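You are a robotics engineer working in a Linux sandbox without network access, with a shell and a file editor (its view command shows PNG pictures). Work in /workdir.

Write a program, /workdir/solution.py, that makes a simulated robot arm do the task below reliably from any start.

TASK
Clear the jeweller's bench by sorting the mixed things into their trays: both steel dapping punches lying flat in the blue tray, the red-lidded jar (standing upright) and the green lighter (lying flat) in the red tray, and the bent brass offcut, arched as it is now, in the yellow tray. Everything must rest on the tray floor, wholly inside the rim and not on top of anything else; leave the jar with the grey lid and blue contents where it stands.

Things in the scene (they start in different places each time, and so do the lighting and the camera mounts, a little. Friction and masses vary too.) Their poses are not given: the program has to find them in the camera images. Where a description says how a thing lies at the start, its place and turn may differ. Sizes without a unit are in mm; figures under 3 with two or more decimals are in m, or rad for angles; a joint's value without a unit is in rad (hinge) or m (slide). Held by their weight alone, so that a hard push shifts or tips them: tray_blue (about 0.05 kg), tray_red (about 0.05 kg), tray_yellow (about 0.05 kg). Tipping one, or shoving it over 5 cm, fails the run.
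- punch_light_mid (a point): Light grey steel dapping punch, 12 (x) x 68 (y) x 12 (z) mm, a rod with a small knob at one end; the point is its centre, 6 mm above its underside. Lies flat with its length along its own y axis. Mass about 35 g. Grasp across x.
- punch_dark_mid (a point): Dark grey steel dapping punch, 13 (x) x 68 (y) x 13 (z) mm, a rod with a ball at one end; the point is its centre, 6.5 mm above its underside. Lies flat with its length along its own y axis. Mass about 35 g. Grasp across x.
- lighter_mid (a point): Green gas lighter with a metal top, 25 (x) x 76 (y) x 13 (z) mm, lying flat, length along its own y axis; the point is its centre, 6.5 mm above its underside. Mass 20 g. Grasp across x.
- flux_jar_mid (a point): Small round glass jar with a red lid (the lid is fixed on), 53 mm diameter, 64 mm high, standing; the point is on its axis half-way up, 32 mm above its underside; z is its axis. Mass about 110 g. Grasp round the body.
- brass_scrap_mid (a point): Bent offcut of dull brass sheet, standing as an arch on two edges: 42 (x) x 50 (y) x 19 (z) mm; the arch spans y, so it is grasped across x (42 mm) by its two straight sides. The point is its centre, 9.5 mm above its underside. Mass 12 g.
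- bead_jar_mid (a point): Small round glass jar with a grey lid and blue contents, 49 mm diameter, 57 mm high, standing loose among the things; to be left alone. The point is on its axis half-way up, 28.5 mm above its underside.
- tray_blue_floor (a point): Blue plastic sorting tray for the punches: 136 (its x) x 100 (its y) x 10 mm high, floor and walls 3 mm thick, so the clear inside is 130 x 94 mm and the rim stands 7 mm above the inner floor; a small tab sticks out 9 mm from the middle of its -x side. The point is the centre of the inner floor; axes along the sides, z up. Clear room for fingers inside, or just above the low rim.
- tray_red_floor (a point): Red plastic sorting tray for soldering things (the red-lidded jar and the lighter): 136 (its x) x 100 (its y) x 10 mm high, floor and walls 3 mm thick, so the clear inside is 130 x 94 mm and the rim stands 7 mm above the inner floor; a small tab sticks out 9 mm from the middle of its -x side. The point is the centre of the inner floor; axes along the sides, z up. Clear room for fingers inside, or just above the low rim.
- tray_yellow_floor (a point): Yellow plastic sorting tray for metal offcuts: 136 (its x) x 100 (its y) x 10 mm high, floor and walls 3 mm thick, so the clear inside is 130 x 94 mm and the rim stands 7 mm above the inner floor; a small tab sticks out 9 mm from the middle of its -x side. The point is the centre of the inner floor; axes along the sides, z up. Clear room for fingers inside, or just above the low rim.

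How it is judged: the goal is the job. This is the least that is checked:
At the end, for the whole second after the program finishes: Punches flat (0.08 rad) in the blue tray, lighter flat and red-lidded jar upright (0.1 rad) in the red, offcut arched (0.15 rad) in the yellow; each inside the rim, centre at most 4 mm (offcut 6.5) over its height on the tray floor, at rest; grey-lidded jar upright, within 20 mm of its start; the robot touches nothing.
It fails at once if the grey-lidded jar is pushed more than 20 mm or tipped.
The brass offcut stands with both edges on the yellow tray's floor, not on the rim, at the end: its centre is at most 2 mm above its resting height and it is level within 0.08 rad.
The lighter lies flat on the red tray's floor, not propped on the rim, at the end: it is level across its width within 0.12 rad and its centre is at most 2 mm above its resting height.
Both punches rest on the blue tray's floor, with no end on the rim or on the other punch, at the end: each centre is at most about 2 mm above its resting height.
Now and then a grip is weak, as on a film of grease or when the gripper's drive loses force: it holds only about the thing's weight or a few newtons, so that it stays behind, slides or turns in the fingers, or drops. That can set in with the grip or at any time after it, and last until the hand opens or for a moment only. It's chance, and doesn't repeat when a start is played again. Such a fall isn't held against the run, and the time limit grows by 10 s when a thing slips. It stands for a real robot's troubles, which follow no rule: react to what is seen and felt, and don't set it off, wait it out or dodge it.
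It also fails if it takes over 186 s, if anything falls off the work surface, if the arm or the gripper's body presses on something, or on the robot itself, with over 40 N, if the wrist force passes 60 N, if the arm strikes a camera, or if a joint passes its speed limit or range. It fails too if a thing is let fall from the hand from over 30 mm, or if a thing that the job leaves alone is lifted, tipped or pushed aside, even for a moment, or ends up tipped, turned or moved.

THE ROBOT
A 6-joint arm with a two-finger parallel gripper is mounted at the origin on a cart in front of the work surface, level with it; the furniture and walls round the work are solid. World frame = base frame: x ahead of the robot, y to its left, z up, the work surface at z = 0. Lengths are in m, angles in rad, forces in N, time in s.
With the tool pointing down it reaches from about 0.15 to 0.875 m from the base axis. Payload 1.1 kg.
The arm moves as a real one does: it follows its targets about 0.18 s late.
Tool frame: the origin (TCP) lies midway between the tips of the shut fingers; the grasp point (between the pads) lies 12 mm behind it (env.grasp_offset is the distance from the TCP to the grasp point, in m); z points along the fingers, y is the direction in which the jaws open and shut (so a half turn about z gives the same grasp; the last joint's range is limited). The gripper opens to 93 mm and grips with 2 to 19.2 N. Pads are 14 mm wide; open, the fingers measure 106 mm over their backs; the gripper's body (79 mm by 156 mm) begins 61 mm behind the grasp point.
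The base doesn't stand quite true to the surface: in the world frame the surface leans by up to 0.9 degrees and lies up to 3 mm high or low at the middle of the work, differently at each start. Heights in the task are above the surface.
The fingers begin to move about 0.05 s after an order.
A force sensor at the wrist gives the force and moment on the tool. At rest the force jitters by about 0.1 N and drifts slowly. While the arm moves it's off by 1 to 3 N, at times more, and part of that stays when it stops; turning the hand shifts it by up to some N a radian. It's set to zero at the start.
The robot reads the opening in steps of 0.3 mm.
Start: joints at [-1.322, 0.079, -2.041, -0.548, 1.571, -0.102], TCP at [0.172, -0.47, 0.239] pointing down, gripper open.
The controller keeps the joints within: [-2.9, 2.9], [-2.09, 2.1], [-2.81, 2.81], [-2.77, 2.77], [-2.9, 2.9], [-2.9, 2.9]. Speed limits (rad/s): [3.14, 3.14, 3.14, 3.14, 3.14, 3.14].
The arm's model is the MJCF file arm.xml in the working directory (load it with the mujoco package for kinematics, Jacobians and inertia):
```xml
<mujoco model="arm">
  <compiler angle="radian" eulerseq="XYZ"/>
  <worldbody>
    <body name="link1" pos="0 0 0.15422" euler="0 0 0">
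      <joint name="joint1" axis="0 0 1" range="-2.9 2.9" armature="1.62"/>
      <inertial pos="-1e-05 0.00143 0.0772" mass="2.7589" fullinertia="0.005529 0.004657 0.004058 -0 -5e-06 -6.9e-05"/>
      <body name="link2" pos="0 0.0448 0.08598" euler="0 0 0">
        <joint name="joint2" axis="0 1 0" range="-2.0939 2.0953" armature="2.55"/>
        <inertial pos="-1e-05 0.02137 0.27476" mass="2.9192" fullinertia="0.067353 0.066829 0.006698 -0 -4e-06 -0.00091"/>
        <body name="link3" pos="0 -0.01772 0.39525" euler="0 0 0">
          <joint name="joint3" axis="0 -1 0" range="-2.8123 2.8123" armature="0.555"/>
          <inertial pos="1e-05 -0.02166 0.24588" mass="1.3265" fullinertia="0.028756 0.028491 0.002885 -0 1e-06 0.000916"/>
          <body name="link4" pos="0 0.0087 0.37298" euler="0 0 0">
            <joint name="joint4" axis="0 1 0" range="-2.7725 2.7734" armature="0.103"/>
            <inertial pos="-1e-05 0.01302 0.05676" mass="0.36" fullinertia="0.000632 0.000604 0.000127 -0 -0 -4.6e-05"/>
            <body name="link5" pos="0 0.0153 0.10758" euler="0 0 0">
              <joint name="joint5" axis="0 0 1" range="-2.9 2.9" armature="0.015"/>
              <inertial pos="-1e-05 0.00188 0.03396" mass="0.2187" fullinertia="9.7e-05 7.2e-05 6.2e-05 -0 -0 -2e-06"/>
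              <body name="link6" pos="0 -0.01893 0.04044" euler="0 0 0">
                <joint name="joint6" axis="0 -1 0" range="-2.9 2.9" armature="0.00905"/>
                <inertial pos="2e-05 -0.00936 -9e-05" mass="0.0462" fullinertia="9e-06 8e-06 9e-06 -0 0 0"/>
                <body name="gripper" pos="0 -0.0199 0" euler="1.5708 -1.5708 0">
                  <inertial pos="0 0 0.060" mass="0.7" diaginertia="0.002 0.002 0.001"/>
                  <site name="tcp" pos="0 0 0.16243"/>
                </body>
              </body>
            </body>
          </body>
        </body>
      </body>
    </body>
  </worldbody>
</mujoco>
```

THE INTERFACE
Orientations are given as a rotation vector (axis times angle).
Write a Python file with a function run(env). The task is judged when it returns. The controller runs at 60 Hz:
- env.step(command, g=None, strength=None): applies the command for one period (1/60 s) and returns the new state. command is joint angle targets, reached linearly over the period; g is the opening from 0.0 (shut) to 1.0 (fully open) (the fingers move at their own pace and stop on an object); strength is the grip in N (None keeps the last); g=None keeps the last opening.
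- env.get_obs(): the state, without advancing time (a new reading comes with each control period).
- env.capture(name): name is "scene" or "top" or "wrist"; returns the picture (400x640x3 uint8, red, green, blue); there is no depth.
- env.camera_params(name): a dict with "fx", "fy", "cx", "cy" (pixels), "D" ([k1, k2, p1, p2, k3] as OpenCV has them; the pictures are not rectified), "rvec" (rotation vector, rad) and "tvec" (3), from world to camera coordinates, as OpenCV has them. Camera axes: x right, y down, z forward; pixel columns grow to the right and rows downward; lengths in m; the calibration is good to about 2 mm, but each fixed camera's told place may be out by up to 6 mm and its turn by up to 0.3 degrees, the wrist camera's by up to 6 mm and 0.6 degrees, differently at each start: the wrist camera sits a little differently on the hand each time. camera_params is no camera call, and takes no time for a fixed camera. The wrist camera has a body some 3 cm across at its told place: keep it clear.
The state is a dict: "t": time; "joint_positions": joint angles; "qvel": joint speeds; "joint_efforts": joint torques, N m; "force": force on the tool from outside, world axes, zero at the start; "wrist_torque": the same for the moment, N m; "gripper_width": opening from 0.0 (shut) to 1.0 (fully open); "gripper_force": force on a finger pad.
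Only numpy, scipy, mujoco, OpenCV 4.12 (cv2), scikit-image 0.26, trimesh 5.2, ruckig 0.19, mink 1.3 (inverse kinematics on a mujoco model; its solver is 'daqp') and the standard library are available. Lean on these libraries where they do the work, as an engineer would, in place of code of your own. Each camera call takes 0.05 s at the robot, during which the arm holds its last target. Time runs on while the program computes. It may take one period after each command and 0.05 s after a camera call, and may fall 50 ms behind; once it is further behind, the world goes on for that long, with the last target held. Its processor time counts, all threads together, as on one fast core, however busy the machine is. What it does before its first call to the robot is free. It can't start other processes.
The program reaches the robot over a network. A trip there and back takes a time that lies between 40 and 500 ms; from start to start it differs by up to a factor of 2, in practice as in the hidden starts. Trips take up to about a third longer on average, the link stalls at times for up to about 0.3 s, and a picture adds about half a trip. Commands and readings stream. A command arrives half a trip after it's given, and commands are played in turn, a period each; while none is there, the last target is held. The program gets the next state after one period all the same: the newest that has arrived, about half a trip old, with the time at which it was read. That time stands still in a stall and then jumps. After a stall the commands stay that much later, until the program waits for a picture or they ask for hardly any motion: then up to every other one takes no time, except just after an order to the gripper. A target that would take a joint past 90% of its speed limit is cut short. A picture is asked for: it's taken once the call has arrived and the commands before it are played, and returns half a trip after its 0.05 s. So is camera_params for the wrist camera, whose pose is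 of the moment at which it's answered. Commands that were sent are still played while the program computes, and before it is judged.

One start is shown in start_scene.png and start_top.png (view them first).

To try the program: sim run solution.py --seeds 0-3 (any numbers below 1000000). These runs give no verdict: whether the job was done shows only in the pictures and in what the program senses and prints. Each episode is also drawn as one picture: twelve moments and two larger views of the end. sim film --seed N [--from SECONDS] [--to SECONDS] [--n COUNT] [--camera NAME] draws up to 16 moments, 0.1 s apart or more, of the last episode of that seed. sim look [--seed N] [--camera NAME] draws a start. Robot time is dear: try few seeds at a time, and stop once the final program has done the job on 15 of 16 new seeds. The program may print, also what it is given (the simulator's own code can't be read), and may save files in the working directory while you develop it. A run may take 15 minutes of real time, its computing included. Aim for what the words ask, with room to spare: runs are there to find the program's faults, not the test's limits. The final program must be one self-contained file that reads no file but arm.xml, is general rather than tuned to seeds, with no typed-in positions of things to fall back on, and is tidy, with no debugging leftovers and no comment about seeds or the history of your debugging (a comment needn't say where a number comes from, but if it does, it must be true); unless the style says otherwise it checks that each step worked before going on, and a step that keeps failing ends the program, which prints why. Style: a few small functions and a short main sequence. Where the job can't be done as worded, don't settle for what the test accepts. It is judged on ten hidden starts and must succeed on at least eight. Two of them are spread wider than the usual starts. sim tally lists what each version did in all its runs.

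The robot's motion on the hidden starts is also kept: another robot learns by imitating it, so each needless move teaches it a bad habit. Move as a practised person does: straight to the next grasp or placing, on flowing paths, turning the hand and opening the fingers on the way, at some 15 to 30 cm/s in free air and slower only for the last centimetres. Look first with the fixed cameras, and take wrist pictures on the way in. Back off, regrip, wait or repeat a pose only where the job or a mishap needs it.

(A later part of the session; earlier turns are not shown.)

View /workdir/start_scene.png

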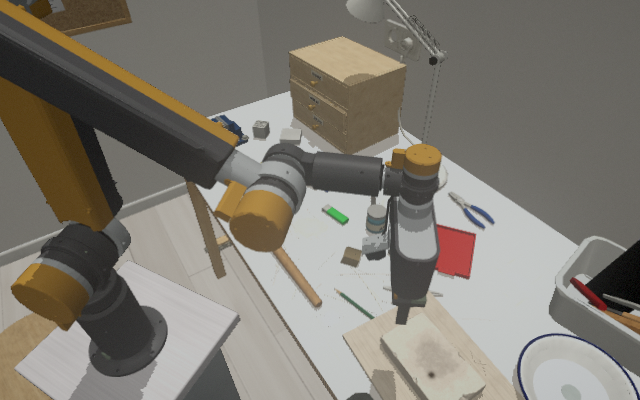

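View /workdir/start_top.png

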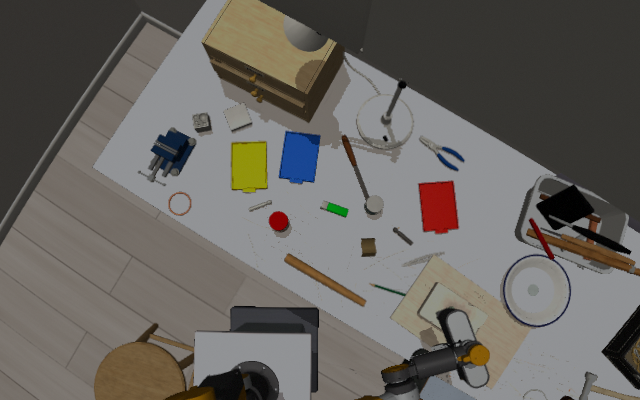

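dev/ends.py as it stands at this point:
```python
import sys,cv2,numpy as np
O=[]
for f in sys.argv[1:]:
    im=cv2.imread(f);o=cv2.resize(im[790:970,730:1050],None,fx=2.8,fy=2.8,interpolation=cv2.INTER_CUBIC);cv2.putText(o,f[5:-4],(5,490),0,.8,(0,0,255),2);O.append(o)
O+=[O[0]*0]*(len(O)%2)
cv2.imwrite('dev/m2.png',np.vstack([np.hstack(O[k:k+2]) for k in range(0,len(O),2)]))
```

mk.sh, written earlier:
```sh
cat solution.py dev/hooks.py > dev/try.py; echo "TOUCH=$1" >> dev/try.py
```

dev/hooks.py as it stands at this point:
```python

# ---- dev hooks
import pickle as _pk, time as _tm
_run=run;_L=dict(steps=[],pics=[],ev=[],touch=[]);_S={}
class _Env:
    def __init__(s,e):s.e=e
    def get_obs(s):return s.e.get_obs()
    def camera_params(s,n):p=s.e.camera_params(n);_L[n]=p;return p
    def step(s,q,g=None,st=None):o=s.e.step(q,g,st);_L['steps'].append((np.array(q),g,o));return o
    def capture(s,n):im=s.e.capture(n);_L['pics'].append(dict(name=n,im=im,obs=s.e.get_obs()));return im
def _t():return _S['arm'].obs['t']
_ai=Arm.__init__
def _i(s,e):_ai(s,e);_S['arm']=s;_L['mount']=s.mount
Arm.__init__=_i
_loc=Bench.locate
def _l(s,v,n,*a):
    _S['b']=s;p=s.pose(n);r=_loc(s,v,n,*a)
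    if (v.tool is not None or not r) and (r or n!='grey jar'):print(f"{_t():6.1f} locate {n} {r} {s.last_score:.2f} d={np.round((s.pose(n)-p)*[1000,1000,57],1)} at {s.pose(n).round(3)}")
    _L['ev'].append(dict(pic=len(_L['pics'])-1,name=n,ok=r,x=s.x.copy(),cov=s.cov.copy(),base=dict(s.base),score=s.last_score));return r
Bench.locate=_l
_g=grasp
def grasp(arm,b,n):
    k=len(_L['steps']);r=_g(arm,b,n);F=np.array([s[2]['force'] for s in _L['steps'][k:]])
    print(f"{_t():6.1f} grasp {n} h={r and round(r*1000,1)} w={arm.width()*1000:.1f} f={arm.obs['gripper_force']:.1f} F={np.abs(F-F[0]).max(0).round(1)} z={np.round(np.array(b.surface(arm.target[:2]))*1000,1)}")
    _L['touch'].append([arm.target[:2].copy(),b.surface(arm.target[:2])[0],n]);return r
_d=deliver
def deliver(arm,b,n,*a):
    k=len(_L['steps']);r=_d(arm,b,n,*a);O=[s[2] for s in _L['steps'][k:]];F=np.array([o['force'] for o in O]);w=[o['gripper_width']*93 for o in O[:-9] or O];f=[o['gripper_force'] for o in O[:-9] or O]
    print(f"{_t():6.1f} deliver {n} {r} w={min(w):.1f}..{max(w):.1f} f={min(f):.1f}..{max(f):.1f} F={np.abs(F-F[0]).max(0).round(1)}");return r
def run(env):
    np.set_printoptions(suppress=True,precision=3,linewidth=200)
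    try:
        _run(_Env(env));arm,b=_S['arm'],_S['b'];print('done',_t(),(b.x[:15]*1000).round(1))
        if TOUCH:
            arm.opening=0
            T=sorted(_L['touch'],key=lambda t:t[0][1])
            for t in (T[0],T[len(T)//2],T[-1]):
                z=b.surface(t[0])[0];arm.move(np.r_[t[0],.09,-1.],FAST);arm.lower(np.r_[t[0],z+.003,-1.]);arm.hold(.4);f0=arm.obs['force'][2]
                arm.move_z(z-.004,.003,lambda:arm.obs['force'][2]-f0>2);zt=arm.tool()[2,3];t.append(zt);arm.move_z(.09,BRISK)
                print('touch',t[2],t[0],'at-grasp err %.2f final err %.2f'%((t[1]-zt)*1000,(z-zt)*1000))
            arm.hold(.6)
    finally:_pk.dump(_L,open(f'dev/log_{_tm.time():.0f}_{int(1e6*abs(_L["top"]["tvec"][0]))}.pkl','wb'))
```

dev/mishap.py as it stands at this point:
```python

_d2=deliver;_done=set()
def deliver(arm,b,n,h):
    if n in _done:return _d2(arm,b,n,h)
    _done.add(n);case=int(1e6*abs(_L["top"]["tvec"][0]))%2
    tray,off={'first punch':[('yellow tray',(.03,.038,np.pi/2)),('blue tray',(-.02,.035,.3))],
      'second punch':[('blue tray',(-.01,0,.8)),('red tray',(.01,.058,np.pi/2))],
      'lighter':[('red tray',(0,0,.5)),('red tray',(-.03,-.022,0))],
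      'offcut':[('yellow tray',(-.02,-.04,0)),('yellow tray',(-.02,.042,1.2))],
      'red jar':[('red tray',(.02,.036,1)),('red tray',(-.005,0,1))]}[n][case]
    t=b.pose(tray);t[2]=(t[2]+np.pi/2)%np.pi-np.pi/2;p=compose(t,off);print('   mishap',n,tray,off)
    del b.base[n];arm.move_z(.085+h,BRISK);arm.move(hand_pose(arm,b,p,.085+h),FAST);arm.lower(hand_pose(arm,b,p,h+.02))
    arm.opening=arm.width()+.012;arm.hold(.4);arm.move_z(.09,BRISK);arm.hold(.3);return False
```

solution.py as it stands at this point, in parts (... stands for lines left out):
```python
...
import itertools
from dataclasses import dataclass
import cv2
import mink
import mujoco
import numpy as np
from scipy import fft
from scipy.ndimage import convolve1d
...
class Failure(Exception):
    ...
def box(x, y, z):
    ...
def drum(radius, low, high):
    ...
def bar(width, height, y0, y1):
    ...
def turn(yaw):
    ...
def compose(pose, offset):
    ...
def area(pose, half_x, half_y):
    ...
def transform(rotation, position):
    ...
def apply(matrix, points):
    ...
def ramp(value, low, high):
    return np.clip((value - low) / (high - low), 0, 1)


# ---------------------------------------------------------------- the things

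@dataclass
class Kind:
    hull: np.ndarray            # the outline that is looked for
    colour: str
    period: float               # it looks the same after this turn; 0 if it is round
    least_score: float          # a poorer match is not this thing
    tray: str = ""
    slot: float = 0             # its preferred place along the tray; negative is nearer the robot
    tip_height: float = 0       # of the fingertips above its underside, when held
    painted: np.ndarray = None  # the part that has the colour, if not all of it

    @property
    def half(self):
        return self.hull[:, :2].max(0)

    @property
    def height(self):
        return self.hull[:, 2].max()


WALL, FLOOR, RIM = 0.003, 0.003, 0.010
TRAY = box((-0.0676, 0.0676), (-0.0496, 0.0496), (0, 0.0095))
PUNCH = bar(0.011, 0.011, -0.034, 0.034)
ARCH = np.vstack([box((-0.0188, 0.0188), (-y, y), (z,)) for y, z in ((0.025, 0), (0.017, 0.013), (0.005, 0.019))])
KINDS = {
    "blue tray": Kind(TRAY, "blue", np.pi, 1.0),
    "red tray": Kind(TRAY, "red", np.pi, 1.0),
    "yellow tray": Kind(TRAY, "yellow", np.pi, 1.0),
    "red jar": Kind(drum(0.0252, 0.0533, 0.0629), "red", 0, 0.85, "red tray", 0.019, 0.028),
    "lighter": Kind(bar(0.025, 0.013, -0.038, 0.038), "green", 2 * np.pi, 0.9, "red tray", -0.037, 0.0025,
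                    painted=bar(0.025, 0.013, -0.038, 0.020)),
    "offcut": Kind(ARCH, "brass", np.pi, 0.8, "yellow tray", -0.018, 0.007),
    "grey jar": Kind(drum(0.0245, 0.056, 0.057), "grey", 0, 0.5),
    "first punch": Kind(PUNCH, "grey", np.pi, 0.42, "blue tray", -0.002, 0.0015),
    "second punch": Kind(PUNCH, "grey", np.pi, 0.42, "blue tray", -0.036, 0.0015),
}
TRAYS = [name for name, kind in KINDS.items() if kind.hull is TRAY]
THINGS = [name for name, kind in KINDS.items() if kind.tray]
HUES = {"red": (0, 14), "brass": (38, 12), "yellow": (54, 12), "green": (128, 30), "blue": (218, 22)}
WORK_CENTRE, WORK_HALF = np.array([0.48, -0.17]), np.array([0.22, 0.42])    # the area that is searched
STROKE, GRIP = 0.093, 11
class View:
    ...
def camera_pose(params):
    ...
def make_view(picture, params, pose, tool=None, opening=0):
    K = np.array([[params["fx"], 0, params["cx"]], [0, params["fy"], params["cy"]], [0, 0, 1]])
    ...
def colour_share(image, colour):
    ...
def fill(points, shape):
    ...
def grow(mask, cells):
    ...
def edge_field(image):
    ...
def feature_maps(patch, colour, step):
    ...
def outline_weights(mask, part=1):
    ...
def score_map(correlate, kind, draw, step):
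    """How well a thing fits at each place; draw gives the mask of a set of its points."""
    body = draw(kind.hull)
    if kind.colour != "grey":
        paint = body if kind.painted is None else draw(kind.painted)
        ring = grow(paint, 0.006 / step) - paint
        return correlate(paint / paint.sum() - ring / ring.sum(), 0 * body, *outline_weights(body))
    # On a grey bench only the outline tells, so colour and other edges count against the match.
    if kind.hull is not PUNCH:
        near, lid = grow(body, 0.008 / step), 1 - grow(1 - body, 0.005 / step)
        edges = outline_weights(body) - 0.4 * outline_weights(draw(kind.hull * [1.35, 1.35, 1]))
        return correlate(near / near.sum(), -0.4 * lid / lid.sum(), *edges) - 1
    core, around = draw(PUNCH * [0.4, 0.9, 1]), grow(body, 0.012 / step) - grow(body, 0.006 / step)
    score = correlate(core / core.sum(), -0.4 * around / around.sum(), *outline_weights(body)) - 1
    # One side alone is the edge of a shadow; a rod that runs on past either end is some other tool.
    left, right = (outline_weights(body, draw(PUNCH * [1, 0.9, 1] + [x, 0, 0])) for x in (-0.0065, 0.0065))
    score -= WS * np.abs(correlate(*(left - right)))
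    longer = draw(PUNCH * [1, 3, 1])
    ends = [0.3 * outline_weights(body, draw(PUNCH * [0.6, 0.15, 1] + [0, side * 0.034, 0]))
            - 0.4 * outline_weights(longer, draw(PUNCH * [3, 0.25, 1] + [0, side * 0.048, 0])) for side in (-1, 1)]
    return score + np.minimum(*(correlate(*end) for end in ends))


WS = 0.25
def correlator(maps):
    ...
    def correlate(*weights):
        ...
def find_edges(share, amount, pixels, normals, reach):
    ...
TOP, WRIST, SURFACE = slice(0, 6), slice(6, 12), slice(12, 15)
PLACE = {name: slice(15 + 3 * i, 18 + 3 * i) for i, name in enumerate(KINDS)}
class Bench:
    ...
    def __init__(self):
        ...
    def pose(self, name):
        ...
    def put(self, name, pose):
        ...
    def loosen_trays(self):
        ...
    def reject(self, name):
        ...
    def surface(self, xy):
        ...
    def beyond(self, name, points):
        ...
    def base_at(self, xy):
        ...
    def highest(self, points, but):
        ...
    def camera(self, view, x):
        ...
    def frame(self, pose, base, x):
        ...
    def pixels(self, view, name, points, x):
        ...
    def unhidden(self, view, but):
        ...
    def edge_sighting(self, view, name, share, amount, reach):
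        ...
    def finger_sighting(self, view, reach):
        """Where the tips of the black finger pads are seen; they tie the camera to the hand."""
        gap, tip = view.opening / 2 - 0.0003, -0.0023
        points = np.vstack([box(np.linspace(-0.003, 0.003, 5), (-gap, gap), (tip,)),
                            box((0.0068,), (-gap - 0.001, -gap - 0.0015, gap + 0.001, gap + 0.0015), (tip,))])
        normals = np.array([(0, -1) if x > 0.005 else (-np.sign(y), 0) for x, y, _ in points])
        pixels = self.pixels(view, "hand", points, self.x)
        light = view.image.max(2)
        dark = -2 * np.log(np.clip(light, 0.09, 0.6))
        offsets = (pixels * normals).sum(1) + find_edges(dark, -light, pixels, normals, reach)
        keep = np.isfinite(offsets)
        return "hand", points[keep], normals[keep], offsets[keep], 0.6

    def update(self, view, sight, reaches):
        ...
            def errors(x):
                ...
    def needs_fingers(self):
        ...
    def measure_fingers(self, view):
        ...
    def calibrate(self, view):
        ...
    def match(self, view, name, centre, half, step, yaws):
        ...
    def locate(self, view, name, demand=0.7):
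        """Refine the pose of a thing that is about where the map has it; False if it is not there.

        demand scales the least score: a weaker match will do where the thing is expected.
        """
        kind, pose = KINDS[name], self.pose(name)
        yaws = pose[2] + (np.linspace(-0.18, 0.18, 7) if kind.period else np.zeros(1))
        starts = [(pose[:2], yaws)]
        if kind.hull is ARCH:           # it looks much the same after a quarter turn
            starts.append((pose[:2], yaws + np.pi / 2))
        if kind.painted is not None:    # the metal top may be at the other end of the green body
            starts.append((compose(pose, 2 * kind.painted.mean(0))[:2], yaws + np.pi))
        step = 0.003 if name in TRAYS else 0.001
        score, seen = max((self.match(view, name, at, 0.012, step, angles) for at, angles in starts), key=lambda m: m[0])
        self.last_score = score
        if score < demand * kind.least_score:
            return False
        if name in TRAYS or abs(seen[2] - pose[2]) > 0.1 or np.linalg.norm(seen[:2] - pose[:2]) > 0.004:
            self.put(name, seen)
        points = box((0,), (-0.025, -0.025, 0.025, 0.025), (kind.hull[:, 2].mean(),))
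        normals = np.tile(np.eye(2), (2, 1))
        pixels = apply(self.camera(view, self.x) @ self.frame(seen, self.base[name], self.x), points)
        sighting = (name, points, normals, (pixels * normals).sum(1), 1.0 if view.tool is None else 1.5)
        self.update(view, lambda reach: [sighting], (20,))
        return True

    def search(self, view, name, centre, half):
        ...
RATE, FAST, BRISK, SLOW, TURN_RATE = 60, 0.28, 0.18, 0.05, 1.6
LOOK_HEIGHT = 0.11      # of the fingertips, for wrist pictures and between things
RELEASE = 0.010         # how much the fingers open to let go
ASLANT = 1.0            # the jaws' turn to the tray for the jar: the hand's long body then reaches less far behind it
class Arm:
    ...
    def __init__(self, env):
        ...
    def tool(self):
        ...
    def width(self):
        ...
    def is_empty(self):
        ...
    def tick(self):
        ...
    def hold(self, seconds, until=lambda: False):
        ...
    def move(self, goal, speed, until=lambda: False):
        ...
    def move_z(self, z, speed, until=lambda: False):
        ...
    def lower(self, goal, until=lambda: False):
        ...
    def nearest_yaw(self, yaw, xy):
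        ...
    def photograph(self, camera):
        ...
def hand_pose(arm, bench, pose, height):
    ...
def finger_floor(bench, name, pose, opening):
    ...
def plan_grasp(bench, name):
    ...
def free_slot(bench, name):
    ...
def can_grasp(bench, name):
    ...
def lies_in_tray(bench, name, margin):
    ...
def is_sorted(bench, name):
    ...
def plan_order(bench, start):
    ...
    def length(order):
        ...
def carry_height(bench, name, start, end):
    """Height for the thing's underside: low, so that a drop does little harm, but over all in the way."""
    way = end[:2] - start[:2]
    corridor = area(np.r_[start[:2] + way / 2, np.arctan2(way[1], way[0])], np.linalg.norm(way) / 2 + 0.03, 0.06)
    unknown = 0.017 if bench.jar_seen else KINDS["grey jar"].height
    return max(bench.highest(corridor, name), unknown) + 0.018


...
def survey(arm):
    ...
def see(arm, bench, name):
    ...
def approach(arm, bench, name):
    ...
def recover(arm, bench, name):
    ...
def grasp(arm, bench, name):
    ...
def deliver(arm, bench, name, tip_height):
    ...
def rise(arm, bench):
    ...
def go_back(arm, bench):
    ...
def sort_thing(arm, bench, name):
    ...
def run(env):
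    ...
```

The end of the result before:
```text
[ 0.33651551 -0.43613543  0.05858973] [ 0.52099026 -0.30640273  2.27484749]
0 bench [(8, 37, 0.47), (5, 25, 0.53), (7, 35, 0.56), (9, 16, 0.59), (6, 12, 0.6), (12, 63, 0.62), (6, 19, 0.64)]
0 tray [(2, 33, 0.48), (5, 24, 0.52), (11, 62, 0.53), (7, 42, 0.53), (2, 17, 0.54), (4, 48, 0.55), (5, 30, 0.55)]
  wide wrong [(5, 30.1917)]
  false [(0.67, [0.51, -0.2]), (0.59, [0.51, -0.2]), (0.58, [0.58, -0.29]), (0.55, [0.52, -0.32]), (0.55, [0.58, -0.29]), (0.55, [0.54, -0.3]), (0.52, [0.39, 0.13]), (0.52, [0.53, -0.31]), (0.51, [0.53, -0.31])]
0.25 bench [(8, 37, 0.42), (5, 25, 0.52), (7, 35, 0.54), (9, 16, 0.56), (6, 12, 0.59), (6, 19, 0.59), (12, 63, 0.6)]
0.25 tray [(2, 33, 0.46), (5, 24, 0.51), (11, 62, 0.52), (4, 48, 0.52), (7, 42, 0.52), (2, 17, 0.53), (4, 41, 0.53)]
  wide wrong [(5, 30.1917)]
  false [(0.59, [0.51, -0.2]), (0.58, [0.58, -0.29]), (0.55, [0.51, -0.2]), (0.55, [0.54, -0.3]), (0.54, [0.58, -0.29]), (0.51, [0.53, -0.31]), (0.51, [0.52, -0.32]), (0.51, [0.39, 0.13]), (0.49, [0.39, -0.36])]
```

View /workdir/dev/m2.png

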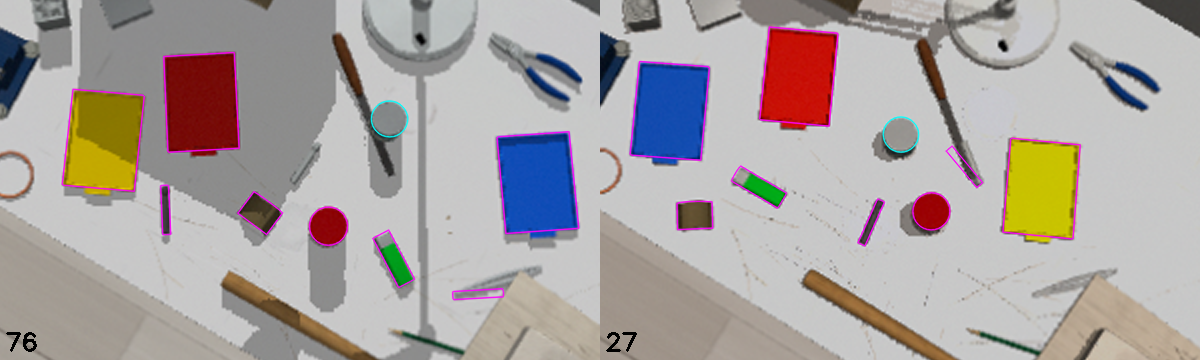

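```bash
cd /workdir; python - <<'E'
s=open('solution.py').read()
def rep(a,b):
    global s
    assert s.count(a)==1,(a,s.count(a));s=s.replace(a,b)
a=s.index("    # One side alone");b=s.index("    longer = draw")
s=s[:a]+"    # A rod that runs on past either end is some other tool.\n"+s[b:]
rep("WS = 0.25\n\n\n","")
rep("        self.last_score = score\n","")
rep('0.019, 0.028)','0.019, 0.035)')
rep('''    unknown = 0.017 if bench.jar_seen else KINDS["grey jar"].height
    return max(bench.highest(corridor, name), unknown) + 0.018''','''    unmapped = 0.017 if bench.jar_seen else KINDS["grey jar"].height
    own = KINDS[name].height - KINDS[name].tip_height       # the fingers must not drag it if it stays behind
    return max(bench.highest(corridor, name), unmapped, own) + 0.018''')
rep("gap, tip = view.opening / 2 - 0.0003, -0.0023","gap, tip = view.opening / 2 - 0.0003, -0.0023     # the pads end a little short of the TCP")
open('solution.py','w').write(s)
s=open('dev/hooks.py').read()
s=s.replace("_loc=Bench.locate\n","""_m=Bench.match
def _mm(s,*a):r=_m(s,*a);s.last_score=max(getattr(s,'last_score',-9),r[0]);return r
Bench.match=_mm
_loc=Bench.locate
""").replace("_S['b']=s;p=","_S['b']=s;s.last_score=-9;p=")
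open('dev/hooks.py','w').write(s)
s=open('dev/mishap.py').read()
s=s.replace("    arm.opening=arm.width()+.012","    if arm.is_empty():print('   natural slip');return False\n    arm.opening=arm.width()+.012")
open('dev/mishap.py','w').write(s)
E
cat solution.py; awk 'length>120' solution.py; sh dev/mk.sh 0; cat dev/mishap.py >> dev/try.py; sim run dev/try.py --seeds 6,7 | grep -v "grey jar"; python dev/ends.py $(ls -t pics/film_* | head -2)
```

View /workdir/dev/m2.png

```text
"""Sort the things on a jeweller's bench into their trays.

The top camera maps the bench. Wrist pictures refine the map, and with it the true camera
mounts and the lean of the surface. Poses of things are (x, y, yaw); poses of the hand, which
always points down, are (x, y, z, yaw of the tool's x axis). Units: m, rad, N, s.
"""
import itertools
from dataclasses import dataclass

import cv2
import mink
import mujoco
import numpy as np
from scipy import fft
from scipy.ndimage import convolve1d

cv2.setNumThreads(1)


class Failure(Exception):
    """The job cannot go on."""


# ---------------------------------------------------------------- geometry

def box(x, y, z):
    """All points with these coordinates."""
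    return np.stack(np.meshgrid(x, y, z, indexing="ij"), -1).reshape(-1, 3).astype(float)


def drum(radius, low, high):
    a = np.linspace(0, 2 * np.pi, 32, endpoint=False)
    return np.vstack([np.c_[radius * np.cos(a), radius * np.sin(a), np.full(32, z)] for z in (low, high)])


def bar(width, height, y0, y1):
    """A bar of oval section lying along y."""
    x, z, y = drum(0.5, y0, y1).T
    return np.c_[x * width, y, (z + 0.5) * height]


def turn(yaw):
    return np.array([[np.cos(yaw), -np.sin(yaw)], [np.sin(yaw), np.cos(yaw)]])


def compose(pose, offset):
    """The pose that lies at an offset (x, y, yaw) in the frame of another."""
    return np.r_[pose[:2] + turn(pose[2]) @ offset[:2], pose[2] + offset[2]]


def area(pose, half_x, half_y):
    """Points that cover a rectangle on the bench."""
    points = box(np.linspace(-half_x, half_x, 25), np.linspace(-half_y, half_y, 25), (0,))
    return pose[:2] + points[:, :2] @ turn(pose[2]).T


def transform(rotation, position):
    matrix = np.eye(4)
    matrix[:3, :3], matrix[:3, 3] = rotation, position
    return matrix


def apply(matrix, points):
    """Send points through a homogeneous matrix."""
    out = points @ matrix[:, :-1].T + matrix[:, -1]
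    return out[:, :-1] / out[:, -1:]


def ramp(value, low, high):
    return np.clip((value - low) / (high - low), 0, 1)


# ---------------------------------------------------------------- the things

@dataclass
class Kind:
    hull: np.ndarray            # the outline that is looked for
    colour: str
    period: float               # it looks the same after this turn; 0 if it is round
    least_score: float          # a poorer match is not this thing
    tray: str = ""
    slot: float = 0             # its preferred place along the tray; negative is nearer the robot
    tip_height: float = 0       # of the fingertips above its underside, when held
    painted: np.ndarray = None  # the part that has the colour, if not all of it

    @property
    def half(self):
        return self.hull[:, :2].max(0)

    @property
    def height(self):
        return self.hull[:, 2].max()


WALL, FLOOR, RIM = 0.003, 0.003, 0.010
TRAY = box((-0.0676, 0.0676), (-0.0496, 0.0496), (0, 0.0095))
PUNCH = bar(0.011, 0.011, -0.034, 0.034)
ARCH = np.vstack([box((-0.0188, 0.0188), (-y, y), (z,)) for y, z in ((0.025, 0), (0.017, 0.013), (0.005, 0.019))])
KINDS = {
    "blue tray": Kind(TRAY, "blue", np.pi, 1.0),
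    "red tray": Kind(TRAY, "red", np.pi, 1.0),
    "yellow tray": Kind(TRAY, "yellow", np.pi, 1.0),
    "red jar": Kind(drum(0.0252, 0.0533, 0.0629), "red", 0, 0.85, "red tray", 0.019, 0.035),
    "lighter": Kind(bar(0.025, 0.013, -0.038, 0.038), "green", 2 * np.pi, 0.9, "red tray", -0.037, 0.0025,
                    painted=bar(0.025, 0.013, -0.038, 0.020)),
    "offcut": Kind(ARCH, "brass", np.pi, 0.8, "yellow tray", -0.018, 0.007),
    "grey jar": Kind(drum(0.0245, 0.056, 0.057), "grey", 0, 0.5),
    "first punch": Kind(PUNCH, "grey", np.pi, 0.42, "blue tray", -0.002, 0.0015),
    "second punch": Kind(PUNCH, "grey", np.pi, 0.42, "blue tray", -0.036, 0.0015),
}
TRAYS = [name for name, kind in KINDS.items() if kind.hull is TRAY]
THINGS = [name for name, kind in KINDS.items() if kind.tray]
HUES = {"red": (0, 14), "brass": (38, 12), "yellow": (54, 12), "green": (128, 30), "blue": (218, 22)}
WORK_CENTRE, WORK_HALF = np.array([0.48, -0.17]), np.array([0.22, 0.42])    # the area that is searched
STROKE, GRIP = 0.093, 11


# ---------------------------------------------------------------- pictures

@dataclass
class View:
    image: np.ndarray           # rectified, and scaled so that the bench is white
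    K: np.ndarray
    pose: np.ndarray            # camera to world, as told
    tool: np.ndarray = None     # tool to world, for a wrist picture
    opening: float = 0


def camera_pose(params):
    return np.linalg.inv(transform(cv2.Rodrigues(np.asarray(params["rvec"]))[0], params["tvec"]))


def make_view(picture, params, pose, tool=None, opening=0):
    K = np.array([[params["fx"], 0, params["cx"]], [0, params["fy"], params["cy"]], [0, 0, 1]])
    maps = cv2.initUndistortRectifyMap(K, np.asarray(params["D"]), None, K, picture.shape[1::-1], cv2.CV_32FC1)
    image = np.maximum(cv2.remap(picture.astype(np.float32), *maps, cv2.INTER_CUBIC), 0)
    pixels = image[40:280:4, 120:520:4].reshape(-1, 3)
    pale = pixels[np.ptp(pixels, axis=1) < 0.3 * pixels.max(1)]
    white = np.median(pale[pale.sum(1) >= np.median(pale.sum(1))], axis=0)
    return View(image / white, K, pose, tool, opening)


def colour_share(image, colour):
    """How surely each pixel has the colour, in light or in shade."""
    floor = np.float32(0.12 if colour == "grey" else 0.02)      # keeps noise in the dark from passing for colour
    hue, saturation, _ = cv2.split(cv2.cvtColor(image + floor, cv2.COLOR_RGB2HSV))
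    if colour == "grey":
        return ramp(saturation, 0.45, 0.2)
    centre, spread = HUES[colour]
    if colour == "brass":       # pale under glare, and duller than the yellow tray is in shade
        vivid = np.sqrt(ramp(saturation, 0.05, 0.35)) * (1 - ramp(saturation, 0.45, 0.55) * ramp(hue, 40, 43))
    else:
        vivid = ramp(saturation, 0.15, 0.35)
    return vivid * ramp(np.abs((hue - centre + 180) % 360 - 180), spread, 0.6 * spread)


def fill(points, shape):
    """Soft mask of the convex hull of pixel positions."""
    mask = np.zeros((4 * shape[0], 4 * shape[1]), np.uint8)
    cv2.fillConvexPoly(mask, cv2.convexHull(np.round(4 * points + 1.5).astype(np.int32)), 255)
    return cv2.resize(mask, shape[::-1], interpolation=cv2.INTER_AREA) / np.float32(255)


def grow(mask, cells):
    return cv2.dilate(mask, cv2.getStructuringElement(cv2.MORPH_ELLIPSE, (2 * round(cells) + 1,) * 2))


def edge_field(image):
    """Edge strength, and the edge direction as a unit vector at twice its angle (so without sign)."""
    gx, gy = (np.atleast_3d(cv2.Sobel(image, cv2.CV_32F, *d, scale=1 / 8)) for d in ((1, 0), (0, 1)))
    field = np.array([(gx * gx - gy * gy).mean(2), (2 * gx * gy).mean(2)])
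    size = np.hypot(*field) + 1e-12
    return np.sqrt(size), field / size


def feature_maps(patch, colour, step):
    """Four maps: the colour's share, the edge strength, and the edge direction weighted by it."""
    strength, direction = edge_field(np.log(cv2.GaussianBlur(patch, (0, 0), 0.0008 / step) + 0.05))
    strength /= step
    strength = ramp(strength, 3, 18) * np.sqrt(strength / grow(strength, 0.003 / step))
    return np.array([colour_share(patch, colour), strength, *(strength * direction)], np.float32)


def outline_weights(mask, part=1):
    strength, direction = edge_field(cv2.GaussianBlur(mask, (0, 0), 0.4))
    return strength * part * direction / (strength * part).sum()


def score_map(correlate, kind, draw, step):
    """How well a thing fits at each place; draw gives the mask of a set of its points."""
    body = draw(kind.hull)
    if kind.colour != "grey":
        paint = body if kind.painted is None else draw(kind.painted)
        ring = grow(paint, 0.006 / step) - paint
        return correlate(paint / paint.sum() - ring / ring.sum(), 0 * body, *outline_weights(body))
    # On a grey bench only the outline tells, so colour and other edges count against the match.
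    if kind.hull is not PUNCH:
        near, lid = grow(body, 0.008 / step), 1 - grow(1 - body, 0.005 / step)
        edges = outline_weights(body) - 0.4 * outline_weights(draw(kind.hull * [1.35, 1.35, 1]))
        return correlate(near / near.sum(), -0.4 * lid / lid.sum(), *edges) - 1
    core, around = draw(PUNCH * [0.4, 0.9, 1]), grow(body, 0.012 / step) - grow(body, 0.006 / step)
    score = correlate(core / core.sum(), -0.4 * around / around.sum(), *outline_weights(body)) - 1
    # A rod that runs on past either end is some other tool.
    longer = draw(PUNCH * [1, 3, 1])
    ends = [0.3 * outline_weights(body, draw(PUNCH * [0.6, 0.15, 1] + [0, side * 0.034, 0]))
            - 0.4 * outline_weights(longer, draw(PUNCH * [3, 0.25, 1] + [0, side * 0.048, 0])) for side in (-1, 1)]
    return score + np.minimum(*(correlate(*end) for end in ends))


def correlator(maps):
    """A function that slides weights over the maps (over the last ones, if it is given fewer)."""
    size = [fft.next_fast_len(n, True) for n in maps.shape[1:]]
    spectra = fft.rfft2(maps, size)

    def correlate(*weights):
        rows, columns = np.subtract(maps.shape[1:], weights[0].shape) + 1
        product = spectra[-len(weights):] * fft.rfft2(np.array(weights, np.float32), size).conj()
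        return fft.irfft2(product.sum(0), size)[:rows, :columns]
    return correlate


def find_edges(share, amount, pixels, normals, reach):
    """Distance along each outward normal to where a region ends; NaN where that is not clear.

    The share of the region finds the edge; an amount that mixes linearly places it within a pixel.
    """
    s = np.arange(-reach - 4, reach + 4.1, 0.5)
    grid = (pixels[:, None] + s[:, None] * normals[:, None]).astype(np.float32)
    share, amount = (cv2.remap(m, grid, None, cv2.INTER_LINEAR, borderValue=np.nan) for m in (share, amount))
    fall = np.nan_to_num(convolve1d(share, np.r_[-np.ones(7), 0, np.ones(7)] / 7, axis=1))[:, 8:-8]
    best = np.argmax(fall - 0.1 * np.abs(s[8:-8]) / reach, axis=1)
    rows, near = np.arange(len(pixels))[:, None], best[:, None] + np.arange(5, 13)
    profile = amount[rows, near] - amount[rows, near[:, -1:]]
    distance = s[best + 5] - 0.25 + 0.5 * np.clip(profile / (profile[:, :2].max(1, keepdims=True) + 1e-6), 0, 1).sum(1)
    return np.where(fall[rows[:, 0], best] > 0.6, distance, np.nan)


# ---------------------------------------------------------------- the map

TOP, WRIST, SURFACE = slice(0, 6), slice(6, 12), slice(12, 15)
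PLACE = {name: slice(15 + 3 * i, 18 + 3 * i) for i, name in enumerate(KINDS)}


class Bench:
    """Kalman filter over both cameras' mounting errors, the surface's plane and all the poses."""

    def __init__(self):
        spread = np.r_[[0.0035] * 3, [0.003] * 3, [0.0035] * 3, [0.006] * 3, 0.002, 0.008, 0.008, [1] * 3 * len(KINDS)]
        self.x, self.cov = np.zeros(len(spread)), np.diag(spread ** 2)
        self.base = {}          # for each thing on the map, the height of what it rests on
        self.decoys = []        # world points of marks and tools that were mistaken for a thing
        self.jar_seen = False   # a wrist picture has confirmed where the grey jar is

    def pose(self, name):
        return self.x[PLACE[name]].copy()

    def put(self, name, pose):
        """Enter a rough pose, and forget the earlier one."""
        self.x[PLACE[name]] = pose
        self.base[name] = 0 if name in TRAYS else self.base_at(pose[:2])
        self.cov[PLACE[name]] = self.cov[:, PLACE[name]] = 0
        self.cov[PLACE[name], PLACE[name]] = np.diag([0.03, 0.03, 0.5]) ** 2

    def loosen_trays(self):
        """Allow for a falling thing having knocked a tray."""
        for tray in TRAYS:
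            self.cov[PLACE[tray], PLACE[tray]] += np.diag([0.005, 0.005, 0.05]) ** 2

    def reject(self, name):
        """What was taken for this thing is something else: leave it out of later searches."""
        frame = self.frame(self.pose(name), self.base.pop(name), self.x)
        hull = KINDS[name].hull
        self.decoys.append(apply(frame, hull * [1.2, 4 if hull is PUNCH else 1, 1]))

    def surface(self, xy):
        """Height of the surface, and its standard error."""
        row = np.r_[1, xy - WORK_CENTRE]
        return row @ self.x[SURFACE], np.sqrt(row @ self.cov[SURFACE, SURFACE] @ row)

    def beyond(self, name, points):
        """How far the points are outside a thing, seen from above; negative inside."""
        kind, pose = KINDS[name], self.pose(name)
        local = (np.atleast_2d(points) - pose[:2]) @ turn(pose[2])
        return (np.abs(local) - kind.half).max(1) if kind.period else np.hypot(*local.T) - kind.half[0]

    def base_at(self, xy):
        return FLOOR * any(self.beyond(tray, xy)[0] < 0 for tray in TRAYS)

    def highest(self, points, but):
        """Height above the surface of the highest thing at any of the points."""
        heights = [0]
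        for name in self.base.keys() - {but}:
            out = self.beyond(name, points)
            if name in TRAYS and out.max() < -WALL:
                heights.append(FLOOR)
            elif out.min() < 0:
                heights.append(self.base[name] + KINDS[name].height)
        return max(heights)

    def camera(self, view, x):
        error = x[TOP if view.tool is None else WRIST]
        return view.K @ np.linalg.inv(view.pose @ transform(cv2.Rodrigues(error[3:])[0], error[:3]))[:3]

    def frame(self, pose, base, x):
        """From the frame of a thing with this pose to the world."""
        level, slope = x[SURFACE][0], x[SURFACE][1:]
        lean, spin = (cv2.Rodrigues(np.array(v))[0] for v in ([slope[1], -slope[0], 0], [0, 0, pose[2]]))
        return transform(lean @ spin, [*pose[:2], level + slope @ (pose[:2] - WORK_CENTRE) + base])

    def pixels(self, view, name, points, x):
        """Where points in the frame of a thing, of the hand or of the world are in a picture."""
        frame = {"hand": view.tool, "world": np.eye(4)}.get(name)
        if frame is None:
            frame = self.frame(x[PLACE[name]], self.base[name], x)
        return apply(self.camera(view, x) @ frame, points)

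    def unhidden(self, view, but):
        """Mask of the pixels that show neither the hand, a decoy nor another of the loose things."""
        parts = [(name, KINDS[name].hull * [1.2, 1.1, 1]) for name in self.base.keys() - {but, *TRAYS}]
        parts += [("world", points) for points in self.decoys]
        if view.tool is not None:
            gap = view.opening / 2
            finger = np.vstack([box((-0.01, 0.01), (gap - 0.002, gap + 0.009), (0.002,)),
                                box((-0.017, 0.017), (gap - 0.002, gap + 0.022), (-0.075,))])
            body = box((-0.02, 0.016), (-0.09, 0.09), (-0.07, -0.12))
            parts += [("hand", part) for part in (finger, finger * [1, -1, 1], body)]
        mask = np.ones(view.image.shape[:2], np.float32)
        for name, points in parts:
            corners = self.pixels(view, name, points, self.x)
< truncated lines 330-553 >
...self, camera):
        picture = self.env.capture(camera)
        self.obs = self.env.get_obs()
        if camera == "top":
            return make_view(picture, self.params["top"], camera_pose(self.params["top"]))
        return make_view(picture, self.params["wrist"], self.tool() @ self.mount, self.tool(), self.width())


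# ---------------------------------------------------------------- planning

def hand_pose(arm, bench, pose, height):
    """The hand across a thing with this pose, at a height above the surface."""
    return np.r_[pose[:2], bench.surface(pose[:2])[0] + height, arm.nearest_yaw(pose[2] + np.pi / 2, pose)]


def finger_floor(bench, name, pose, opening):
    """The least height above the surface at which fingers, open across this pose, touch nothing else."""
    tips, backs = (np.vstack([area(compose(pose, [side * (opening + thick) / 2, 0, 0]), thick / 2 + 0.001, 0.008)
                              for side in (-1, 1)]) for thick in (0.007, 0.018))
    return max(bench.highest(tips, name) + 0.0015, bench.highest(backs, name) - 0.02)


def plan_grasp(bench, name):
    """The best grasp that has room: its offset from the thing's pose, the opening, the fingertips' height."""
    kind, pose = KINDS[name], bench.pose(name)
    if not kind.period:
        offsets = [(0, 0, bench.pose(kind.tray)[2] - pose[2] + ASLANT + a) for a in (0, -0.5, 0.5, -1, 1, 1.57)]
    elif kind.hull is ARCH:
        offsets = [(0, 0, 0)]
    else:                   # beside a rim it can still be taken off its middle, or by its two ends
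        offsets = [(0, y, 0) for y in (0, -0.012, 0.012, -0.02, 0.02)]
        offsets += [(x, 0, np.pi / 2) for x in (0, -0.003, 0.003, -0.006, 0.006)]
    wanted, options = bench.base[name] + kind.tip_height, []
    for offset, slack in itertools.product(offsets, (0.009, 0.006, 0.004)):
        opening = min(2 * (kind.half[int(offset[2] == np.pi / 2)] + slack), STROKE)
        height = max(wanted, finger_floor(bench, name, compose(pose, offset), opening))
        options.append((offset, opening, height))
        if height == wanted:
            break
    return min(options, key=lambda option: option[2])


def free_slot(bench, name):
    """A pose across its tray with room for the thing and the fingers, or None."""
    kind, tray = KINDS[name], bench.pose(KINDS[name].tray)
    room = 0.014 if kind.period else 0.005
    for x in sorted(kind.slot + 0.003 * np.arange(-30, 31), key=lambda x: abs(x - kind.slot)):
        pose = compose(tray, [x * np.sign(np.cos(tray[2])), 0, 0])
        if bench.highest(area(pose, kind.half[0] + room, kind.half[1] + 0.003), name) == FLOOR:
            return pose
    return None


def can_grasp(bench, name):
    return plan_grasp(bench, name)[2] < bench.base[name] + KINDS[name].height - 0.004


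def lies_in_tray(bench, name, margin):
    """It is inside its tray, and this far from the rim and from the other things."""
    kind = KINDS[name]
    points = area(bench.pose(name), *(kind.half + margin))
    points = points[bench.beyond(name, points) < margin + 1e-6]
    return bench.beyond(kind.tray, points).max() < 0 and bench.highest(points, name) == FLOOR


def is_sorted(bench, name):
    """It rests on its tray's floor, and leaves room for what else belongs there."""
    kind = KINDS[name]
    if not kind.period:     # a jar that leans on something shows only by its lid being out of place
        slot = free_slot(bench, name)
        return slot is not None and np.linalg.norm(bench.pose(name)[:2] - slot[:2]) < 0.006
    mates = [other for other in THINGS if other != name and KINDS[other].tray == kind.tray]
    return (lies_in_tray(bench, name, 0.002 if can_grasp(bench, name) else -0.0015)
            and all(lies_in_tray(bench, mate, -0.0015) or free_slot(bench, mate) is not None for mate in mates))


def plan_order(bench, start):
    """The shortest round in which the tall jar follows its neighbour in the tray, and in which
    the thin punches wait until the surface's height has been measured from close by."""
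    def length(order):
        stops = [start] + [bench.pose(at)[:2] for name in order for at in (name, KINDS[name].tray)]
        return np.linalg.norm(np.diff(stops, axis=0), axis=1).sum()
    return min((order for order in itertools.permutations(THINGS)
                if order.index("lighter") < order.index("red jar") and KINDS[order[0]].hull is not PUNCH), key=length)


def carry_height(bench, name, start, end):
    """Height for the thing's underside: low, so that a drop does little harm, but over all in the way."""
    way = end[:2] - start[:2]
    corridor = area(np.r_[start[:2] + way / 2, np.arctan2(way[1], way[0])], np.linalg.norm(way) / 2 + 0.03, 0.06)
    unmapped = 0.017 if bench.jar_seen else KINDS["grey jar"].height
    own = KINDS[name].height - KINDS[name].tip_height       # the fingers must not drag it if it stays behind
    return max(bench.highest(corridor, name), unmapped, own) + 0.018


# ---------------------------------------------------------------- the job

def survey(arm):
    bench, view = Bench(), arm.photograph("top")
    for name in KINDS:
        if not bench.search(view, name, WORK_CENTRE, WORK_HALF) and name != "grey jar":
            raise Failure(f"the {name} is not to be seen")
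    bench.calibrate(view)
    bench.calibrate(arm.photograph("wrist"))
    return bench


def see(arm, bench, name):
    """Stop and take a wrist picture of a thing; False if it is neither where expected nor near by."""
    arm.hold(0.6)
    view = arm.photograph("wrist")
    bench.calibrate(view)
    if "grey jar" in bench.base and not bench.jar_seen:
        bench.jar_seen = bench.locate(view, "grey jar")
    if name in bench.base and bench.locate(view, name):
        return True
    return bench.search(view, name, arm.target[:2], 0.12)


def approach(arm, bench, name):
    """Fly to above a thing, shaping the hand on the way, and see just where it is."""
    pose = bench.pose(name)
    offset, opening, _ = plan_grasp(bench, name)
    arm.opening = STROKE if bench.needs_fingers() else opening      # wide open, both pads show
    arm.move(hand_pose(arm, bench, compose(pose, offset), LOOK_HEIGHT), FAST)
    if see(arm, bench, name):
        return True
    bench.put(name, pose)
    bench.reject(name)
    return False


def recover(arm, bench, name):
    """Clear the top camera's view to look for a lost thing, and go to it."""
    print(f"looking for the {name}")
    arm.move(arm.home, FAST)
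    arm.hold(0.5)
    view = arm.photograph("top")
    for _ in range(3):
        if bench.search(view, name, WORK_CENTRE, WORK_HALF) and approach(arm, bench, name):
            return
    raise Failure(f"the {name} is lost, or has fallen over")


def grasp(arm, bench, name):
    """Close on a thing; gives the fingertips' height above its underside, or None if nothing is held."""
    if not can_grasp(bench, name):
        raise Failure(f"there is no room for the fingers beside the {name}")
    offset, arm.opening, height = plan_grasp(bench, name)
    pose = compose(bench.pose(name), offset)
    height += 1.5 * bench.surface(pose[:2])[1]
    arm.move(hand_pose(arm, bench, pose, LOOK_HEIGHT - 0.025), BRISK)
    arm.lower(hand_pose(arm, bench, pose, height))
    arm.opening = 0
    arm.hold(0.2)
    arm.hold(1.2, until=lambda: arm.obs["gripper_force"] > 0.1 or arm.is_empty())
    return None if arm.is_empty() else height - bench.base[name]


def deliver(arm, bench, name, tip_height):
    """Carry the held thing to its tray and set it down; False if it slipped out on the way."""
    slot, taken = free_slot(bench, name), bench.pose(name)
    if slot is None:
        raise Failure(f"there is no room for the {name} in the {KINDS[name].tray}")
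    hold = np.r_[(arm.target[:2] - taken[:2]) @ turn(taken[2]), arm.target[3] - np.pi / 2 - taken[2]]
    if not KINDS[name].period:
        hold[2] = ASLANT
    hand = hand_pose(arm, bench, compose(slot, hold), 0)
    slot[2] = hand[3] - np.pi / 2 - hold[2]     # the hand's nearer half turn decides which way round it lies
    pose = compose(slot, hold)
    carry = tip_height + carry_height(bench, name, arm.target, slot)
    release = max(FLOOR + tip_height + 0.0005, finger_floor(bench, name, pose, arm.width() + RELEASE))
    del bench.base[name]
    arm.move_z(bench.surface(arm.target[:2])[0] + carry, BRISK, arm.is_empty)
    arm.move(hand_pose(arm, bench, pose, carry), FAST, arm.is_empty)
    arm.lower(hand_pose(arm, bench, pose, release + 1.5 * bench.surface(pose[:2])[1]), arm.is_empty)
    if arm.is_empty():
        return False
    arm.opening = min(arm.width() + RELEASE, STROKE)
    arm.hold(0.15)
    bench.put(name, slot)
    return True


def rise(arm, bench):
    arm.move_z(bench.surface(arm.target[:2])[0] + LOOK_HEIGHT, BRISK)


def go_back(arm, bench):
    """Go to look at the place where the hand was found empty, and open it once it is clear."""
    xy = arm.tool()[:2, 3]
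    z = bench.surface(xy)[0] + LOOK_HEIGHT
    arm.move_z(max(arm.target[2], z - 0.01), BRISK)
    arm.move(np.r_[xy, z, arm.target[3]], BRISK)
    arm.hold(0.15)
    arm.opening = STROKE


def sort_thing(arm, bench, name):
    """Move a thing until it is seen to lie in its tray."""
    seen = approach(arm, bench, name)
    for tries_left in range(6, -1, -1):
        if not seen:
            recover(arm, bench, name)
        if is_sorted(bench, name):
            return
        if not tries_left:
            raise Failure(f"the {name} is still not in the {KINDS[name].tray}")
        tip_height = grasp(arm, bench, name)
        if tip_height is None:
            print(f"the fingers shut on nothing where the {name} seemed to be")
            bench.reject(name)
            go_back(arm, bench)
        elif deliver(arm, bench, name, tip_height):
            rise(arm, bench)
        else:
            print(f"the {name} slipped out")
            bench.loosen_trays()
            go_back(arm, bench)
        seen = see(arm, bench, name)


def run(env):
    arm = Arm(env)
    try:
        bench = survey(arm)
        for name in plan_order(bench, arm.target[:2]):
            sort_thing(arm, bench, name)
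        print("all sorted")
    except Failure as failure:
        print("stopped:", failure)
        score, seen = max((self.match(view, name, at, 0.012, step, angles) for at, angles in starts), key=lambda m: m[0])
seed 6: ran (81.64 s, 1.89 s of it while the program computed)
  peaks (forces smoothed over 0.04 s; joint_speed as a share of its limit): {'wrist_N': 2.07, 'joint_speed': 0.55}
  printed:
       3.5 locate lighter True 1.63 d=[-0.8  0.8  0. ] at [ 0.422 -0.292  4.549]
       5.3 grasp lighter h=3.9 w=23.7 f=10.8 F=[0.9 1.4 1.3] z=[0.6 0.9]
       mishap lighter red tray (-0.03, -0.022, 0)
    the lighter slipped out
      10.4 locate lighter True 1.61 d=[ 1. -2.  0.] at [0.566 0.025 3.15 ]
      12.1 grasp lighter h=3.5 w=24.0 f=10.9 F=[1.1 1.  1.6] z=[0.5 0.6]
      13.3 deliver lighter True w=24.0..24.0 f=10.9..10.9 F=[1.  1.2 1.3]
      14.9 locate lighter True 1.54 d=[-1.  0. -0.] at [0.558 0.044 3.097]
      16.5 locate red jar True 1.77 d=[0. 0. 0.] at [ 0.448  0.118 -0.002]
      18.1 grasp red jar h=36.0 w=51.1 f=11.6 F=[1.1 0.9 1.1] z=[2.4 0.7]
       mishap red jar red tray (-0.005, 0, 1)
    the red jar slipped out
      22.4 locate red jar False 0.76 d=[0. 0. 0.] at [0.603 0.034 0.   ]
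    looking for the red jar
      29.1 locate red jar True 0.68 d=[-1.7 -0.  -0. ] at [ 0.602  0.036 -0.   ]
      30.5 grasp red jar h=35.6 w=60.1 f=0.3 F=[0.9 1.1 0.9] z=[0.8 0.4]
      31.9 deliver red jar True w=52.9..58.3 f=0.4..11.8 F=[2.1 5.  2.9]
      33.3 locate red jar True 0.95 d=[-9.  3.  0.] at [ 0.607  0.044 -3.183]
      34.8 grasp red jar h=35.6 w=50.5 f=11.0 F=[0.9 1.2 1.3] z=[0.8 0.4]
      36.1 deliver red jar True w=50.5..50.5 f=11.0..11.0 F=[1.1 0.6 2.6]
      37.5 locate red jar True 0.94 d=[0. 0. 0.] at [ 0.616  0.041 -3.183]
      39.2 locate offcut True 1.59 d=[0.  0.8 0. ] at [ 0.428 -0.094  0.409]
      40.9 grasp offcut h=7.7 w=37.9 f=12.4 F=[1.1 0.7 1.4] z=[2.7 0.5]
       mishap offcut yellow tray (-0.02, 0.042, 1.2)
    the offcut slipped out
      45.4 locate offcut True 1.54 d=[1.  1.  3.4] at [ 0.605 -0.078  1.46 ]
      47.1 grasp offcut h=8.5 w=38.2 f=11.0 F=[1.2 1.5 1.3] z=[0.7 0.3]
      49.1 deliver offcut True w=37.9..37.9 f=11.0..11.0 F=[1.4 2.1 1.3]
      50.6 locate offcut True 1.58 d=[ 1. -2.  0.] at [ 0.612 -0.11   0.082]
      52.3 locate first punch True 0.77 d=[0.8 0.  0. ] at [ 0.452 -0.024  1.11 ]
      54.0 grasp first punch h=2.1 w=11.7 f=11.0 F=[0.9 1.2 1.7] z=[2.4 0.4]
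       mishap first punch blue tray (-0.02, 0.035, 0.3)
    the first punch slipped out
      59.1 locate first punch True 0.77 d=[ 1.  -2.   3.4] at [ 0.521 -0.361  0.32 ]
      60.9 grasp first punch h=2.0 w=12.9 f=0.3 F=[1.  1.2 1.1] z=[0.8 0.4]
      62.3 deliver first punch True w=12.0..12.0 f=11.0..11.0 F=[1.4 1.7 1.6]
      63.8 locate first punch True 0.45 d=[-1.   2.   3.4] at [ 0.537 -0.393  0.027]
      65.6 locate second punch True 0.77 d=[-0.8  0.  -0. ] at [ 0.454 -0.219  0.175]
      67.3 grasp second punch h=2.1 w=10.8 f=3.8 F=[1.1 1.1 0.8] z=[2.  0.4]
       mishap second punch red tray (0.01, 0.058, 1.5707963267948966)
    the second punch slipped out
      72.4 locate second punch True 0.58 d=[-0.   0.   3.4] at [0.611 0.098 1.49 ]
      75.0 grasp second punch h=2.0 w=66.4 f=12.3 F=[1.3 1.5 1. ] z=[0.9 0.3]
      78.6 deliver second punch True w=66.1..66.1 f=11.0..11.0 F=[1.7 2.  2.1]
      80.1 locate second punch True 0.87 d=[ 1.  0. -0.] at [ 0.505 -0.394 -0.033]
    all sorted
    done 80.1167 [ -0.7   0.9   2.8  -0.3  -1.    0.1  -2.6  -1.1   5.2   5.9   6.3   0.2   1.8 -11.1   2.3]
seed 7: stopped at 25.11 s: the force at the wrist passed 60 N (25.11 s, 1.0 s of it while the program computed)
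  peaks (forces smoothed over 0.04 s; joint_speed as a share of its limit): {'wrist_N': 60.6, 'joint_speed': 0.5}
  printed:
       2.9 locate offcut True 1.30 d=[0.1 0.9 0. ] at [ 0.356 -0.345  1.52 ]
       4.5 grasp offcut h=8.7 w=37.6 f=11.0 F=[0.9 1.5 1.4] z=[-1.6  1.2]
       mishap offcut yellow tray (-0.02, 0.042, 1.2)
    the offcut slipped out
       8.8 locate offcut True 1.33 d=[-1.  -1.  -3.4] at [ 0.511 -0.371  1.34 ]
      10.3 grasp offcut h=8.7 w=39.4 f=0.1 F=[1.1 1.1 1.2] z=[-1.6  0.5]
      12.8 deliver offcut True w=36.4..36.4 f=11.0..11.2 F=[1.4 1.2 1.4]
      14.3 locate offcut True 1.43 d=[ 1.  -1.  -3.4] at [ 0.511 -0.41  -0.069]
      16.4 locate second punch True 0.65 d=[-0.8 -0.  -2.7] at [ 0.463 -0.15   1.76 ]
      18.1 grasp second punch h=2.3 w=12.9 f=0.6 F=[0.9 1.1 1.4] z=[0.1 0.5]
       mishap second punch red tray (0.01, 0.058, 1.5707963267948966)
    the second punch slipped out
      23.1 locate second punch True 0.45 d=[-1. -1. -0.] at [0.631 0.182 1.69 ]
seed 6 drawn, picture: /workdir/pics/film_18_6.png
seed 7 drawn, picture: /workdir/pics/film_18_7.png
2 run
```

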